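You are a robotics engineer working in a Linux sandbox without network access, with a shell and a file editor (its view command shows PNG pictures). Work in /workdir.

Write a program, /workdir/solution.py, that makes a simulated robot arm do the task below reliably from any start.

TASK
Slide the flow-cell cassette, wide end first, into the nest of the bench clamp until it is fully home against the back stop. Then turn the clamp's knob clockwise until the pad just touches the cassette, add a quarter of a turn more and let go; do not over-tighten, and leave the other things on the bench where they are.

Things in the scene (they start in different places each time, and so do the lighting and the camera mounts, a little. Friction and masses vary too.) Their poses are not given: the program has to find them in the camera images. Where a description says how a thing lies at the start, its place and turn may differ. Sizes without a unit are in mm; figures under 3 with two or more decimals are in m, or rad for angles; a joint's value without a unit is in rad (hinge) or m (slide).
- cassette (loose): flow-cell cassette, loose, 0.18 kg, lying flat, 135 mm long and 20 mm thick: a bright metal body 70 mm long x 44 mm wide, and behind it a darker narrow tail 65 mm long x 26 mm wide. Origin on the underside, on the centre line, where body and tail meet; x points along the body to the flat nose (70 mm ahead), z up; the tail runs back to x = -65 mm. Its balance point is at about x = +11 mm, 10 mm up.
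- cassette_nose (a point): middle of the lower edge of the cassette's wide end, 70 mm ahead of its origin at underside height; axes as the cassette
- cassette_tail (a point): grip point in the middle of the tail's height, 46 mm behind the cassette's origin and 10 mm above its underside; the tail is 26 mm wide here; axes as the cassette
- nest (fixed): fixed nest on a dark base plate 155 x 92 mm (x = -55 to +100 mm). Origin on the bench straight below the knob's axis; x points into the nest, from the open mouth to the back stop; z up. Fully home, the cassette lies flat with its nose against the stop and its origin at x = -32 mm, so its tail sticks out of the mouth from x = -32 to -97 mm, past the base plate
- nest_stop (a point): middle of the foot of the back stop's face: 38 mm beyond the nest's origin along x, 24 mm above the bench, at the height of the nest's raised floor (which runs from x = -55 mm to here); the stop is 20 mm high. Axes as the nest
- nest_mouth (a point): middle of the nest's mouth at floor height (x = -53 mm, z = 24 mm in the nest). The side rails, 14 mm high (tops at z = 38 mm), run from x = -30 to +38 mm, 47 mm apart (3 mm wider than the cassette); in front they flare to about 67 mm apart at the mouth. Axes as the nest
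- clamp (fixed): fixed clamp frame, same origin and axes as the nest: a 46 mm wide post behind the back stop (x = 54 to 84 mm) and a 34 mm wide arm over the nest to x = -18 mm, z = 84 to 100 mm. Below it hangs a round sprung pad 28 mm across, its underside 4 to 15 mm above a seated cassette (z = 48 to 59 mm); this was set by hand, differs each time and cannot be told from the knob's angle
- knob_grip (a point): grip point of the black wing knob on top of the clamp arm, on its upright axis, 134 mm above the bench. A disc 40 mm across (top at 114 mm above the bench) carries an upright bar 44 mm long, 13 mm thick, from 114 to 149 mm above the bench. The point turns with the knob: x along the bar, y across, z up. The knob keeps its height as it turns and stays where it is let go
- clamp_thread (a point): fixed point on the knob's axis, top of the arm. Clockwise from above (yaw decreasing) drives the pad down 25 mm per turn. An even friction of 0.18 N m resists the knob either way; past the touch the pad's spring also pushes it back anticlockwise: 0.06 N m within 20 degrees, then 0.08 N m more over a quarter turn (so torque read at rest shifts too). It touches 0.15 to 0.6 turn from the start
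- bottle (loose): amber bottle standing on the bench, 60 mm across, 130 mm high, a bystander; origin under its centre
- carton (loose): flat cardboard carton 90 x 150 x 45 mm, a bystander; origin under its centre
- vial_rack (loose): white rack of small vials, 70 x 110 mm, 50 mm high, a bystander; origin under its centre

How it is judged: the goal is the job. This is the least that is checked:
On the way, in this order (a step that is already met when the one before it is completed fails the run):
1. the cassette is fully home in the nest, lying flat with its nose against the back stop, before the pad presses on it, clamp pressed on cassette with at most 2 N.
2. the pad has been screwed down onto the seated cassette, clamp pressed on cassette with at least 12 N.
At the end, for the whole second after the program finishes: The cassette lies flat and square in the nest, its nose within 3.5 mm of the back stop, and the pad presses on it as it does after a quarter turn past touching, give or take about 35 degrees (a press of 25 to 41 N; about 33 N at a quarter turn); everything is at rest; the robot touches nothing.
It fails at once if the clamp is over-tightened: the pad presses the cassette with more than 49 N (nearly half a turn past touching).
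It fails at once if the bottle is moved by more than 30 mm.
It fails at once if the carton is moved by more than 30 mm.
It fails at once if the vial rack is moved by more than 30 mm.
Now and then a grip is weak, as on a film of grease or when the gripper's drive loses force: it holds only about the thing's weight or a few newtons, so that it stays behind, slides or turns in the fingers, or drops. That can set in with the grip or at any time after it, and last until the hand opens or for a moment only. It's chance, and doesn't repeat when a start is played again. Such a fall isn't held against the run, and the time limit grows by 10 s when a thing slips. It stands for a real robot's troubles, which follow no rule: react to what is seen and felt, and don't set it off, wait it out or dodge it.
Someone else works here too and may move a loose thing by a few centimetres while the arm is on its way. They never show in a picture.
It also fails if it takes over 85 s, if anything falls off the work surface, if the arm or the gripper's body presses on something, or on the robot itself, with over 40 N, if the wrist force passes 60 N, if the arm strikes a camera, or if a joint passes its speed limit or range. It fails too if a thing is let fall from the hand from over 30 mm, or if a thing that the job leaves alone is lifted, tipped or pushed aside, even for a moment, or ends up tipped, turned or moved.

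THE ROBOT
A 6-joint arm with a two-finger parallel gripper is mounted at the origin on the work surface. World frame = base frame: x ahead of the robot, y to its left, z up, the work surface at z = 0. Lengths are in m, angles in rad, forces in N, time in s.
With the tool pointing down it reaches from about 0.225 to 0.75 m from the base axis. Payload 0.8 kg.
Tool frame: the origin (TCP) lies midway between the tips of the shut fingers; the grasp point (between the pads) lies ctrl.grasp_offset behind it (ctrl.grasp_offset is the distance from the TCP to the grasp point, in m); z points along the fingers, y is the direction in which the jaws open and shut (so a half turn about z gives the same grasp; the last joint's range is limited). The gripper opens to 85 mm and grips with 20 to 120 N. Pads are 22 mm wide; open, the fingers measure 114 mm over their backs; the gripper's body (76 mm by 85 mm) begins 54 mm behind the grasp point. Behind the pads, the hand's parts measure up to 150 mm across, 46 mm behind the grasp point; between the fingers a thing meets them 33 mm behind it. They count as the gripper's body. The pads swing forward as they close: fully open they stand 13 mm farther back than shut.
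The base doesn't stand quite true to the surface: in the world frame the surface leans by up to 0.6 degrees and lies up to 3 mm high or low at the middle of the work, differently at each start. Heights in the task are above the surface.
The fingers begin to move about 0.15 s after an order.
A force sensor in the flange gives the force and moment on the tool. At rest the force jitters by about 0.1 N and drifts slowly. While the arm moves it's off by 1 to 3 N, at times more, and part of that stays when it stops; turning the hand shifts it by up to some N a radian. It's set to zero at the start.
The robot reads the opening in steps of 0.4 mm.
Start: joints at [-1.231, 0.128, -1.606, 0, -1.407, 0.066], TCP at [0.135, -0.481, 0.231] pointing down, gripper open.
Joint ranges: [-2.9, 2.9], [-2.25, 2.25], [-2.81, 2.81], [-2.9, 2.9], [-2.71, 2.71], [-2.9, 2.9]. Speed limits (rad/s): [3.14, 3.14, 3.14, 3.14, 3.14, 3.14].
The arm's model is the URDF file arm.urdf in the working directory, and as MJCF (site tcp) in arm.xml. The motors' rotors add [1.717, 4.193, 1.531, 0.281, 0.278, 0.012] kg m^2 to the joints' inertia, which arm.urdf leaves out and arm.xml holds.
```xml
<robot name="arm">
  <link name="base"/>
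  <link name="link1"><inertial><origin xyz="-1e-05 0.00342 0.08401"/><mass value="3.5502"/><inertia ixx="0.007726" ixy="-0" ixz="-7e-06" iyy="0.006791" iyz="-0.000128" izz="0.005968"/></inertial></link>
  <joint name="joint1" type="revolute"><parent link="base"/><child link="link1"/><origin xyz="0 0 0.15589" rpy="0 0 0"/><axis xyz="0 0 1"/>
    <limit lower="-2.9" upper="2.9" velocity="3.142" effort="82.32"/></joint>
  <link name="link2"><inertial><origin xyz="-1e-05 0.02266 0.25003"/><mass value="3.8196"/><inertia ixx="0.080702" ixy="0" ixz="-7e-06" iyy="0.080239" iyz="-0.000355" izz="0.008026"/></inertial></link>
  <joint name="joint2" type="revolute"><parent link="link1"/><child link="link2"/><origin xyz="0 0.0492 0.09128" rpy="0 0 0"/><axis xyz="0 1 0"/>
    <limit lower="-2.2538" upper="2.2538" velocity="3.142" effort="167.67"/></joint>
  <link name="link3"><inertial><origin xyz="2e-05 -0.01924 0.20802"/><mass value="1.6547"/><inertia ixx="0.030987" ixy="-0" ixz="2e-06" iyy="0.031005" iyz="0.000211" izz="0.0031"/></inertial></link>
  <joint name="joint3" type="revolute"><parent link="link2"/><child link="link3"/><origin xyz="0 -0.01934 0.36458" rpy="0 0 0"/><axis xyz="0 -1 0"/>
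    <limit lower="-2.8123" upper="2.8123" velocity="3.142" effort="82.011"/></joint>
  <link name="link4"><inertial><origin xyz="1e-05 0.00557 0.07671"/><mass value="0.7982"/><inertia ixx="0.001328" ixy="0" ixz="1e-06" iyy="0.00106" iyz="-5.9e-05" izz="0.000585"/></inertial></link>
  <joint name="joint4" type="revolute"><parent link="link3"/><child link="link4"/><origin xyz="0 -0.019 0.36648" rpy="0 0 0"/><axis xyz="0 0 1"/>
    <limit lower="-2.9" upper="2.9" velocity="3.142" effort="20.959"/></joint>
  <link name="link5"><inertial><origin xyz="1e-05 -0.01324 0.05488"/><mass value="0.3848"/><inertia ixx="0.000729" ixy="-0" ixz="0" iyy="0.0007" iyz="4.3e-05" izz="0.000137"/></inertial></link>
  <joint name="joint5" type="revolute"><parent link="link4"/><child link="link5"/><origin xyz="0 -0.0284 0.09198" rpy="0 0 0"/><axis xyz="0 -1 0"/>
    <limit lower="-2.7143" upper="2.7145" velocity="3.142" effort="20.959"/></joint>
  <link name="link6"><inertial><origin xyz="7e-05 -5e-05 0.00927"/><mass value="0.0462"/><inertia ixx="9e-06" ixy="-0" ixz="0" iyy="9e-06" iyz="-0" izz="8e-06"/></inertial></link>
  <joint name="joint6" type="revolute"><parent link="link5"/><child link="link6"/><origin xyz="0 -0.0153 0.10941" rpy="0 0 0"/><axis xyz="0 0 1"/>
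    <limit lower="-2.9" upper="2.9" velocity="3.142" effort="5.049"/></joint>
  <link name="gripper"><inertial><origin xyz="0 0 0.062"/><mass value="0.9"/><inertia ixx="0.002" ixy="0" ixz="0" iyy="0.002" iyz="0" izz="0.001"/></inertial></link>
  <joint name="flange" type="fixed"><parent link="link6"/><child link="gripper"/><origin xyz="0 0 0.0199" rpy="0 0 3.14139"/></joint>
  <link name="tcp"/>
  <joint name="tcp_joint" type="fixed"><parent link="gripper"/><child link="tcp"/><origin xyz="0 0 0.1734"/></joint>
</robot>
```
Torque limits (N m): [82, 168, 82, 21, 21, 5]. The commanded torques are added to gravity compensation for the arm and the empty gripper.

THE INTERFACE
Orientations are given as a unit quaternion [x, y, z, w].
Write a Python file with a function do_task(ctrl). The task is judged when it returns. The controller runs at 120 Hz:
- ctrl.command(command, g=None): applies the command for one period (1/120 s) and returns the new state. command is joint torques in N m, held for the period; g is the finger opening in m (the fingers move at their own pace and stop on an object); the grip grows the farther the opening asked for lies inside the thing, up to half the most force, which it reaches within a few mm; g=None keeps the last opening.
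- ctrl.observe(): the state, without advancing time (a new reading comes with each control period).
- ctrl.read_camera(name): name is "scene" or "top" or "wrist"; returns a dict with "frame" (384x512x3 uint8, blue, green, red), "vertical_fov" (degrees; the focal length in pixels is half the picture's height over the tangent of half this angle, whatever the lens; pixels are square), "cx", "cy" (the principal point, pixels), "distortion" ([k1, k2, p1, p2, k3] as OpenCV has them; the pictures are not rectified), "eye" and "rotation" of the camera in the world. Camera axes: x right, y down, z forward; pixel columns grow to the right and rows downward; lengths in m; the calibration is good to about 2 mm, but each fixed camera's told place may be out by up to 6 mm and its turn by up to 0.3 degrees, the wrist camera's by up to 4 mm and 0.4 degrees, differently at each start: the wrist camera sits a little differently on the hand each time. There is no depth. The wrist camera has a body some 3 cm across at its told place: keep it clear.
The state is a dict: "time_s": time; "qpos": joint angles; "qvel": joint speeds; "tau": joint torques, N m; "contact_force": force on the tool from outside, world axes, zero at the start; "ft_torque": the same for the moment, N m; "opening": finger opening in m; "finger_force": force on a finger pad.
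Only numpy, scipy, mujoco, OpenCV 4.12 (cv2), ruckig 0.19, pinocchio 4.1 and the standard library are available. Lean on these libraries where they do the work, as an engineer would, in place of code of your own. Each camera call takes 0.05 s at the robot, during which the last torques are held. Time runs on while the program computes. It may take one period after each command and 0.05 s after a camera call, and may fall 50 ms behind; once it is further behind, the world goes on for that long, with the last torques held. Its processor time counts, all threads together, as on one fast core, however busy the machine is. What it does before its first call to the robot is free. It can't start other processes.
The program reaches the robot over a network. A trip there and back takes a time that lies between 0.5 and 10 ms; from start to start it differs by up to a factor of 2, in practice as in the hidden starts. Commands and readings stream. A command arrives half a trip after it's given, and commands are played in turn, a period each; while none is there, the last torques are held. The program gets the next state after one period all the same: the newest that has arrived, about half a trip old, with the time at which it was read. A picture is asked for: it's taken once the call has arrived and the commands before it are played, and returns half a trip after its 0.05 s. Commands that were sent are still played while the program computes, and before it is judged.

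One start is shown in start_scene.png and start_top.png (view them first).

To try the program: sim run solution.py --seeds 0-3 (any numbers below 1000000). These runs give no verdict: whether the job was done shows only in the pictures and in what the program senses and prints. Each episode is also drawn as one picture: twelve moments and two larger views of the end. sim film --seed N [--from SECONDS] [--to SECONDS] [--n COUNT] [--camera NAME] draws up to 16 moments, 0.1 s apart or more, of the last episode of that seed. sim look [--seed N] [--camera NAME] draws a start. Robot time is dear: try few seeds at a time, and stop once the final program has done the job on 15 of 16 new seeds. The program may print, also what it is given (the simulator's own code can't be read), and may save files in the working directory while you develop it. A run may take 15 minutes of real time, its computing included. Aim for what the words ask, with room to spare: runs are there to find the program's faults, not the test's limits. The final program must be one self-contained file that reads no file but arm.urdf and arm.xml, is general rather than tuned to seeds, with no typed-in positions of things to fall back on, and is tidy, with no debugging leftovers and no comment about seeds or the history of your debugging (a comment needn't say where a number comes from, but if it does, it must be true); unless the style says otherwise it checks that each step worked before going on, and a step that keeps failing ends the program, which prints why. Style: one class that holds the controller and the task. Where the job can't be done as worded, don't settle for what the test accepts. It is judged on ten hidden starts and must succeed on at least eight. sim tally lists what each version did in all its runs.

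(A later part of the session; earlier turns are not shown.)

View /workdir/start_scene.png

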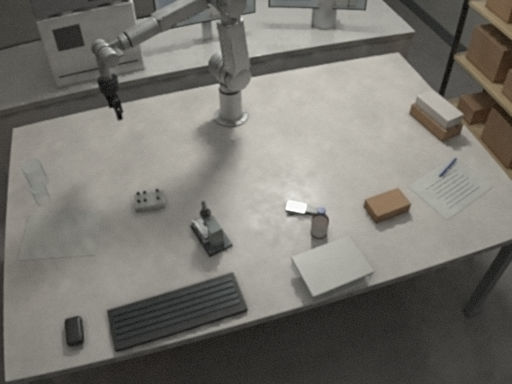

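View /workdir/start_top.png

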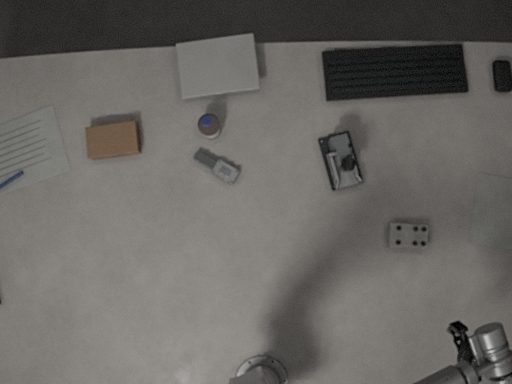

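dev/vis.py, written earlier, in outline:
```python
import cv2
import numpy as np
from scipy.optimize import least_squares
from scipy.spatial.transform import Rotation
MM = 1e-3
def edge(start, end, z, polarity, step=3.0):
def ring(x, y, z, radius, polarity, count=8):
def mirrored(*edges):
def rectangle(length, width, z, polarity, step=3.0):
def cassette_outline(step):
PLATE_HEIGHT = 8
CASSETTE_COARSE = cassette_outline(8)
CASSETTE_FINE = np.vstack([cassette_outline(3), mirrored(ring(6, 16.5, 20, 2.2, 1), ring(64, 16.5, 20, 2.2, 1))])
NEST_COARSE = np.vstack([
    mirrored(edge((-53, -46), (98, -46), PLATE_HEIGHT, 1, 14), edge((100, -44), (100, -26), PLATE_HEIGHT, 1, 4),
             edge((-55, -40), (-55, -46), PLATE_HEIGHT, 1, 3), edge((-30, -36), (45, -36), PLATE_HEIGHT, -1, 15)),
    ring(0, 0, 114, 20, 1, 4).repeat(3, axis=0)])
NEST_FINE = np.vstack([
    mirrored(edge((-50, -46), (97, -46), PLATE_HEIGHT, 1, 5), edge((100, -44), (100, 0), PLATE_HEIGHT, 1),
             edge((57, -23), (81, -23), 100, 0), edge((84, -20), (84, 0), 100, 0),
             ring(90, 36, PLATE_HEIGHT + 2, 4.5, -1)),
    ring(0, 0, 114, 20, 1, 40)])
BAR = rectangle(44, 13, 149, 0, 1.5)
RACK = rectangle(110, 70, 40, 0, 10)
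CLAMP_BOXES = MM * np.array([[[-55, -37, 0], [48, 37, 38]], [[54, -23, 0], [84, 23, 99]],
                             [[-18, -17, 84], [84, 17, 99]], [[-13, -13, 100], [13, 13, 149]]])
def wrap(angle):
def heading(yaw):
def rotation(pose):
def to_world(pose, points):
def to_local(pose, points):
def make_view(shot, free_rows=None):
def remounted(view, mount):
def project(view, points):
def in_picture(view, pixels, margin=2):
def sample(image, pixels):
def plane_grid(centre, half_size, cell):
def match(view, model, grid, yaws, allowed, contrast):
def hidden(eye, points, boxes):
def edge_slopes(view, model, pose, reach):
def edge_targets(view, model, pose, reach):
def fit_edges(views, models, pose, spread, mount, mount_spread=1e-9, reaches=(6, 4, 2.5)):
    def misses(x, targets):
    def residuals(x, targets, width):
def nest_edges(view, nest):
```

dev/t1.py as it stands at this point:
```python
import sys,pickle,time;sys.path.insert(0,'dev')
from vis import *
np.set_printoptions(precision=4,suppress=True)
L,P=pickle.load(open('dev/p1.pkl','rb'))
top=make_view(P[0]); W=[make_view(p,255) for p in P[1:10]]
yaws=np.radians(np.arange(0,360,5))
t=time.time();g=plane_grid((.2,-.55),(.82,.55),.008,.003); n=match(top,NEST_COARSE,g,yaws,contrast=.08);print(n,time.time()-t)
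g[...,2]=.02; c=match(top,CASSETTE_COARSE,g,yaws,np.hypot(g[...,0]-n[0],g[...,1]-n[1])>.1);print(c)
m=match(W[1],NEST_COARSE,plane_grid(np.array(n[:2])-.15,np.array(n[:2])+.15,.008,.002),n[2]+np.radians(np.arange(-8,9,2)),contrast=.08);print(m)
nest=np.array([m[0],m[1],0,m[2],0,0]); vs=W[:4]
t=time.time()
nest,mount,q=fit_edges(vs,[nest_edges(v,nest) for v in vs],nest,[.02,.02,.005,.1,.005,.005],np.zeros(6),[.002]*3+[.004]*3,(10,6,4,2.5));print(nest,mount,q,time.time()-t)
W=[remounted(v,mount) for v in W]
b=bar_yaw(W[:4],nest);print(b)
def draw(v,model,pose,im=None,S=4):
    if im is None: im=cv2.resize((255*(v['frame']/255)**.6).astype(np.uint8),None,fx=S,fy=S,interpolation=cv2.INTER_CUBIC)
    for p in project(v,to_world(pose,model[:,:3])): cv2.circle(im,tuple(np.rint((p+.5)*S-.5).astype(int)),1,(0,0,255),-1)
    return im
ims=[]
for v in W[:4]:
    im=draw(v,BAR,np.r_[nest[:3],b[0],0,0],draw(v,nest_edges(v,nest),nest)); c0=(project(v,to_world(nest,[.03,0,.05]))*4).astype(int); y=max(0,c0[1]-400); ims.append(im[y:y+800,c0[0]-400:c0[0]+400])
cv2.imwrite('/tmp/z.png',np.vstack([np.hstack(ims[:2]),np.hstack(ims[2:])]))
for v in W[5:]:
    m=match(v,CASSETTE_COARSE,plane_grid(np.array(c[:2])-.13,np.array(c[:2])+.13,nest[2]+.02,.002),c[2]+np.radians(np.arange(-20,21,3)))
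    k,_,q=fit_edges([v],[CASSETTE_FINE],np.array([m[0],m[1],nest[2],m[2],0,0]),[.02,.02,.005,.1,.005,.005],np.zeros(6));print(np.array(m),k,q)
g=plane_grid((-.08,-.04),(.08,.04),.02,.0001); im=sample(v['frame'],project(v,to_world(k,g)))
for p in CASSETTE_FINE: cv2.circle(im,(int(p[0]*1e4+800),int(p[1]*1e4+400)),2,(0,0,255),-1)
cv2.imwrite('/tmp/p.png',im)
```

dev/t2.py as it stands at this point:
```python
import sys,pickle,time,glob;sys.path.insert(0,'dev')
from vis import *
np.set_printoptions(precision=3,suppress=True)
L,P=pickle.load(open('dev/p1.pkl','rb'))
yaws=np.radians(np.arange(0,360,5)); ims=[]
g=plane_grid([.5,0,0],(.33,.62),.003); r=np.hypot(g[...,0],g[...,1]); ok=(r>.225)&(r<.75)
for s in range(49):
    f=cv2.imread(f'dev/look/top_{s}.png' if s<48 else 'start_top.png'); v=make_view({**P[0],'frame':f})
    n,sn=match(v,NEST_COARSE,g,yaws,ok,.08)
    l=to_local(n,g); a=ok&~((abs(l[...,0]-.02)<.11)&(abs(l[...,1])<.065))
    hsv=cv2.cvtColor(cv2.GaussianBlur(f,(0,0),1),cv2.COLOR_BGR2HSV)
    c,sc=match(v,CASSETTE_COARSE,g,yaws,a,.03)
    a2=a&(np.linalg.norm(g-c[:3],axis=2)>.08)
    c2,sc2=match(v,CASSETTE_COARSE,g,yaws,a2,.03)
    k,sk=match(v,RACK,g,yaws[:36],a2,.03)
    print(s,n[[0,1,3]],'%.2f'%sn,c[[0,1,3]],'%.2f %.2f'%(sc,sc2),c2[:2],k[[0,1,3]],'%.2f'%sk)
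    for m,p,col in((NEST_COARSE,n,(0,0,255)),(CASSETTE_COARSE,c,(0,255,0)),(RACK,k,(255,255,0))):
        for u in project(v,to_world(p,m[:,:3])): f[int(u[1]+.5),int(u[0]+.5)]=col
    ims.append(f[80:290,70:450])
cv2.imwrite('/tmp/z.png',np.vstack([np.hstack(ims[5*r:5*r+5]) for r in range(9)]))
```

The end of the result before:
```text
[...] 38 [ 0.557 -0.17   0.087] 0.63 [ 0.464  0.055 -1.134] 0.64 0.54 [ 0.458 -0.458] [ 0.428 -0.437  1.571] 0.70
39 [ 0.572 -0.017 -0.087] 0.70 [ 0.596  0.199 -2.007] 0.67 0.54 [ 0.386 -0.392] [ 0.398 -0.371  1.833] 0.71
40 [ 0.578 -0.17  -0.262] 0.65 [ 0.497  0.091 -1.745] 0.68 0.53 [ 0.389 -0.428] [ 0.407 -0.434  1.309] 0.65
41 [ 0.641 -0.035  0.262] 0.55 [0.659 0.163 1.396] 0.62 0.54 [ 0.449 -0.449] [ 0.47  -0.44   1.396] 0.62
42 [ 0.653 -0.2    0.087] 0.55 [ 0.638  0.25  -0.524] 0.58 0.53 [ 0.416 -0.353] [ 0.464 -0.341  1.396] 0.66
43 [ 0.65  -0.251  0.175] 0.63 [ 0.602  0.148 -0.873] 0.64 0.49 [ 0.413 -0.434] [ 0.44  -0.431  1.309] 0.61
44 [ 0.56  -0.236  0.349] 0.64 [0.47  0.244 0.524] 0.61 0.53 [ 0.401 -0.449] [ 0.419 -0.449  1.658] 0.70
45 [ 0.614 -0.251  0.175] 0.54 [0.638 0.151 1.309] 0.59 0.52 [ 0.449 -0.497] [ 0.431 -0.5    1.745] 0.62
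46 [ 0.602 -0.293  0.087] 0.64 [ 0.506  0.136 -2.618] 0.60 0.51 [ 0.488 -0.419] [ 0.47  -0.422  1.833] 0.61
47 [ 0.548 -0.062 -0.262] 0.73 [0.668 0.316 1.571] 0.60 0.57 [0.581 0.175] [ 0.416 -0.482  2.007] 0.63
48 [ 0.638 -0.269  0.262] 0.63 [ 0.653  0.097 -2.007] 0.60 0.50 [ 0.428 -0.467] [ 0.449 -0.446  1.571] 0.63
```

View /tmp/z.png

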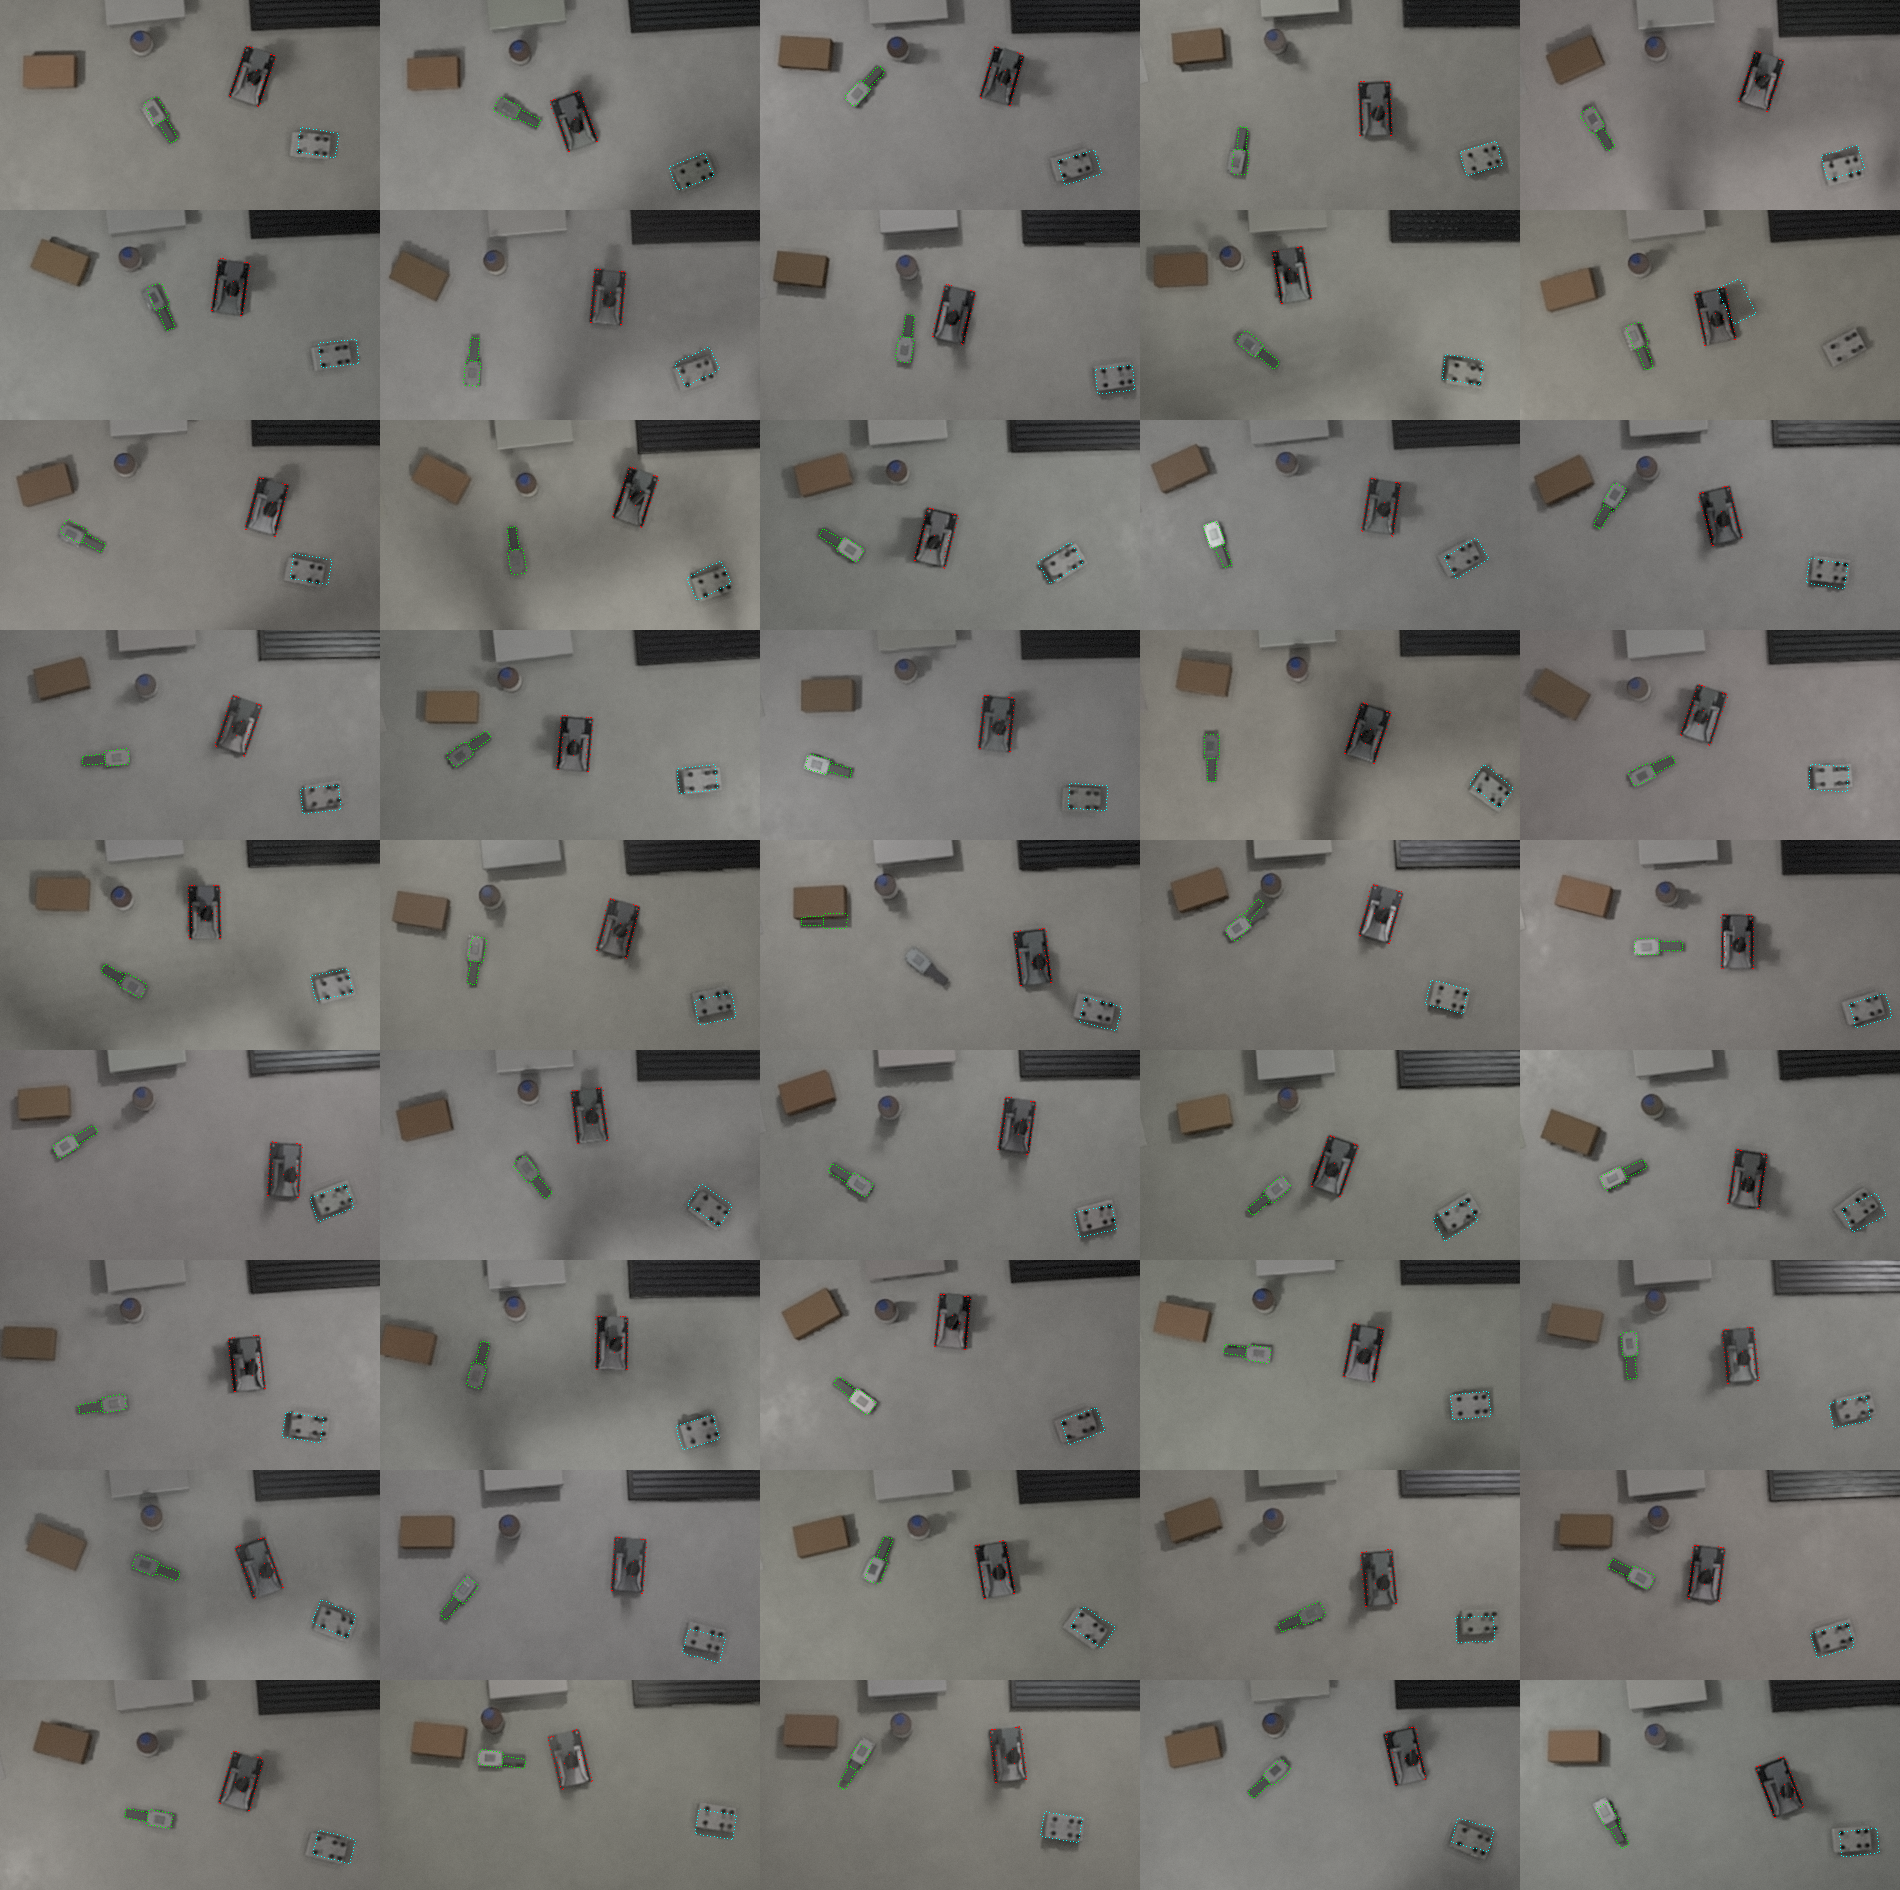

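```bash
cd /workdir; python - <<'E'
s=open('dev/t1.py').read()
a=s.index('t=time.time();g=');b=s.index('t=time.time()\nnest,mount')
s=s[:a]+'''g=plane_grid([.5,0,0],(.33,.62),.003); r=np.hypot(g[...,0],g[...,1]); ok=(r>.225)&(r<.75)
n,_=match(top,NEST_COARSE,g,yaws,ok,.08); c=np.array([.542,.049,0,.524])
for v in W[:4]:
    nest,sc=match(v,NEST_COARSE,plane_grid(n[:3],.15,.002),n[3]+np.radians(np.arange(-8,9,2)),True,.08);print(nest,sc)
vs=W[:4]
'''+s[b:]
a=s.index('for v in W[5:]');b=s.index('g=plane_grid((-.08')
s=s[:a]+'''for v in W[5:]:
    m,sc=match(v,CASSETTE_COARSE,plane_grid(np.r_[c[:2],nest[2]],.13,.002),c[3]+np.radians(np.arange(-20,21,3)),True,.03)
    k,_,q=fit_edges([v],[CASSETTE_FINE],m,[.02,.02,.005,.1,.005,.005],np.zeros(6));print(m,sc,k,q)
'''+s[b:].replace('plane_grid((-.08,-.04),(.08,.04),.02,.0001)','plane_grid([0,0,.02],(.08,.04),.0001)')
open('dev/t1.py','w').write(s)
E
python dev/t1.py
```

View /tmp/z.png

View /tmp/p.png

```text
[ 0.642  -0.203   0.     -0.3491  0.      0.    ] 0.6866888
[ 0.648  -0.205   0.     -0.3491  0.      0.    ] 0.5295344
[ 0.65   -0.203   0.     -0.3491  0.      0.    ] 0.4929094
[ 0.642  -0.205   0.     -0.3142  0.      0.    ] 0.543624
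[ 0.6445 -0.2024  0.0029 -0.3381 -0.0012  0.003 ] [-0.0028 -0.0003 -0.0024  0.003   0.004   0.0038] 0.7638095238095238 0.0818626880645752
(np.float64(2.548180707911721), np.float64(0.9125918818192329), np.float64(0.49698522009465224))
[0.536  0.047  0.0029 0.4891 0.     0.    ] 0.57590663 [0.5356 0.0471 0.0037 0.4713 0.0008 0.    ] 0.38
[0.536  0.047  0.0029 0.4891 0.     0.    ] 0.5883608 [ 0.536   0.0473  0.0055  0.47    0.0007 -0.0003] 0.4
[0.538  0.045  0.0029 0.5938 0.     0.    ] 0.48130685 [ 0.5395  0.0452  0.0008  0.5957 -0.0007  0.0013] 0.4351145038167939
[0.538  0.045  0.0029 0.5938 0.     0.    ] 0.5167451 [ 0.5394  0.0452  0.001   0.5936 -0.0009  0.0011] 0.44274809160305345
```

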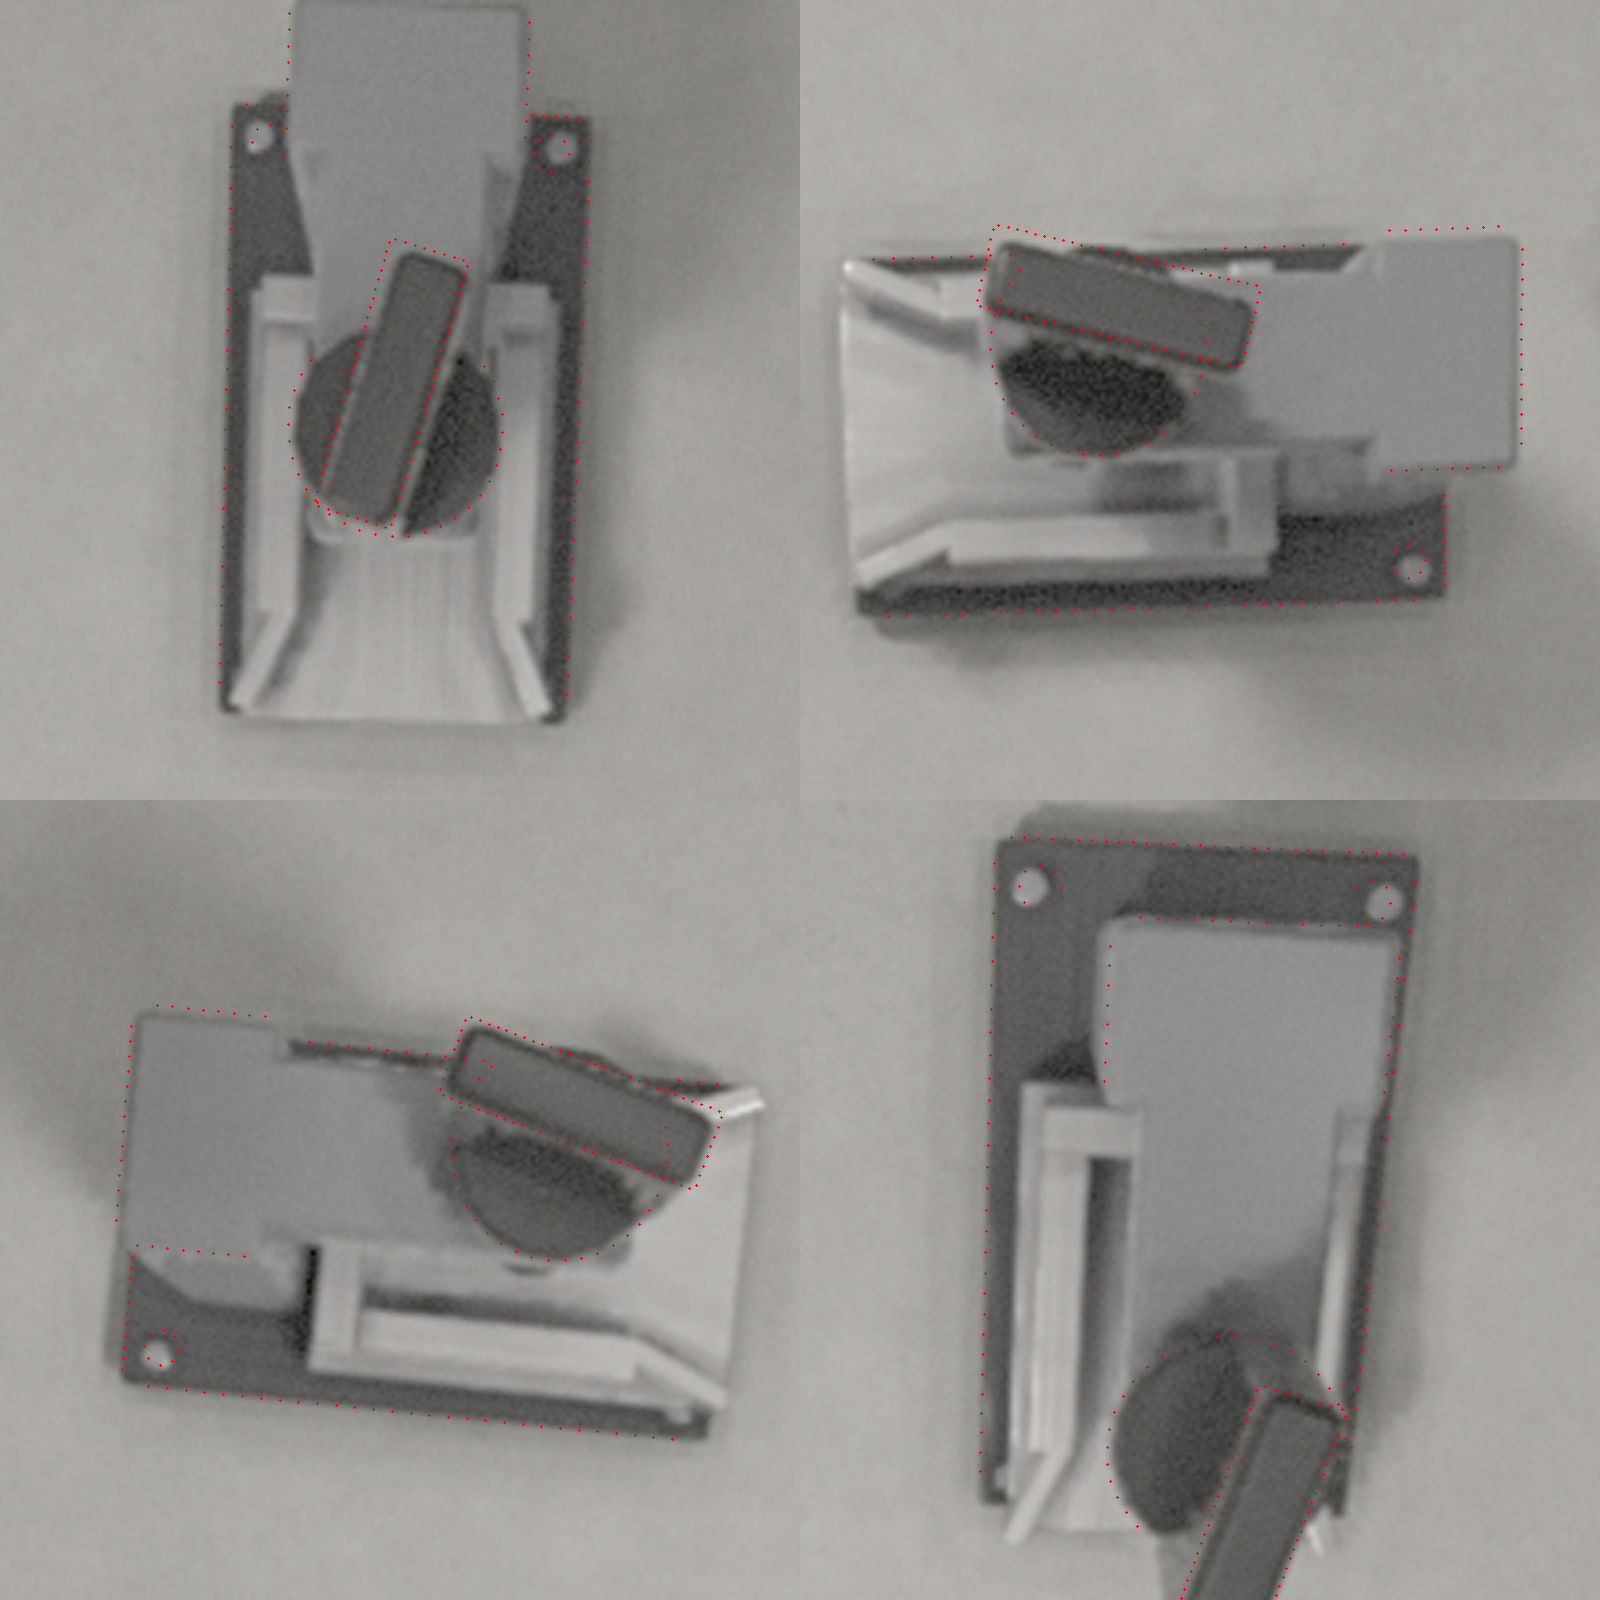

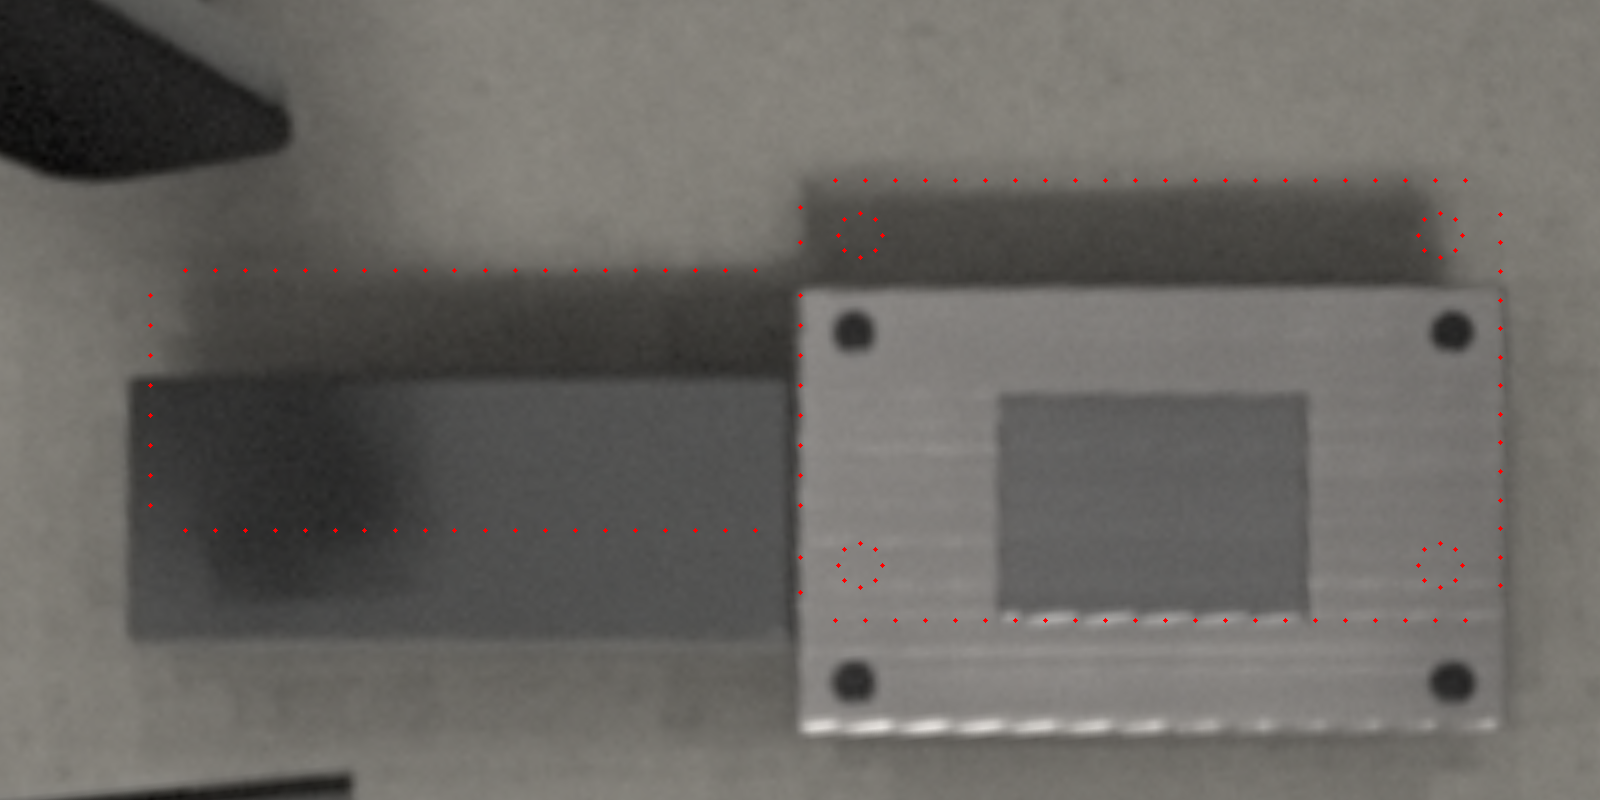

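```bash
cd /workdir; cat > dev/t3.py <<'E'
import sys,pickle,time;sys.path.insert(0,'dev')
import vis
from vis import *
np.set_printoptions(precision=4,suppress=True)
L,P=pickle.load(open('dev/p1.pkl','rb'))
W=[make_view(p,255) for p in P[1:6]]
for H in (6,8,10,12,14,16):
    vis.PLATE_HEIGHT=H
    vis.NEST_FINE=np.vstack([
    mirrored(edge((-50, -46), (97, -46), H, 1, 5), edge((100, -44), (100, 0), H, 1),
             edge((57, -23), (81, -23), 100, 0), edge((84, -20), (84, 0), 100, 0),
             ring(91, 37, H + 1, 3.7, -1)), ring(0, 0, 114, 20, 1, 40)])
    n=np.array([0.6445,-0.2024,0.0029,-0.3381,0,0])
    nest,mount,q=fit_edges(W,[nest_edges(v,n) for v in W],n,[.02,.02,.005,.1,.005,.005],np.zeros(6),[.002]*3+[.004]*3,(10,6,4,2.5,2))
    r=[]
    for v in W:
        v=remounted(v,mount);p,nn,f,_=edge_targets(v,nest_edges(v,nest),nest,2.5); r+=[np.c_[p[:,2],((project(v,to_world(nest,p))-f)*nn).sum(1)]]
    r=np.vstack(r)
    print(H,nest,mount,'%.3f %.3f'%(q,np.abs(r[:,1]).mean()),[(round(z*1e3),round(np.median(r[r[:,0]==z,1]),2)) for z in np.unique(r[:,0])])
    if H==10:
        v=remounted(W[3],mount); g=plane_grid([.02,0,.011],(.09,.055),.000125); cv2.imwrite('/tmp/p.png',2*sample(v['frame']//1,project(v,to_world(nest,g))).clip(0,127))
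E
python dev/t3.py
```

```text
6 [ 0.6442 -0.2023  0.004  -0.3367 -0.0016 -0.0007] [-0.0025 -0.0006 -0.001   0.0027  0.003   0.0022] 0.752 0.684 [(0, np.float64(0.06)), (6, np.float64(-0.07)), (7, np.float64(0.63)), (100, np.float64(0.41)), (114, np.float64(0.16))]
8 [ 0.6443 -0.2024  0.0031 -0.3375 -0.0009  0.0026] [-0.0027 -0.0003 -0.0019  0.0033  0.0038  0.0029] 0.781 0.605 [(0, np.float64(0.02)), (8, np.float64(-0.06)), (9, np.float64(0.65)), (100, np.float64(0.54)), (114, np.float64(0.42))]
10 [ 0.6445 -0.2025  0.0024 -0.3381  0.0006  0.0041] [-0.0031 -0.0002 -0.0028  0.0035  0.0049  0.0035] 0.802 0.549 [(0, np.float64(0.1)), (10, np.float64(-0.02)), (11, np.float64(0.39)), (100, np.float64(0.13)), (114, np.float64(0.5))]
12 [ 0.6446 -0.2025  0.0013 -0.3387  0.0034  0.0052] [-0.0033 -0.0005 -0.0033  0.0025  0.0055  0.0035] 0.826 0.531 [(0, np.float64(0.27)), (12, np.float64(0.03)), (13, np.float64(0.47)), (100, np.float64(-0.06)), (114, np.float64(0.56))]
14 [ 0.6446 -0.2025  0.0007 -0.3384  0.0053  0.0054] [-0.003  -0.0005 -0.004   0.0024  0.0047  0.0026] 0.811 0.583 [(0, np.float64(0.25)), (14, np.float64(0.14)), (15, np.float64(0.45)), (100, np.float64(-0.23)), (114, np.float64(0.56))]
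16 [ 0.6447 -0.2026 -0.0018 -0.3377  0.0075 -0.0012] [-0.0028 -0.0014 -0.0041  0.0001  0.004   0.0033] 0.763 0.622 [(0, np.float64(0.36)), (16, np.float64(0.1)), (17, np.float64(0.34)), (100, np.float64(-0.21)), (114, np.float64(0.68))]
```

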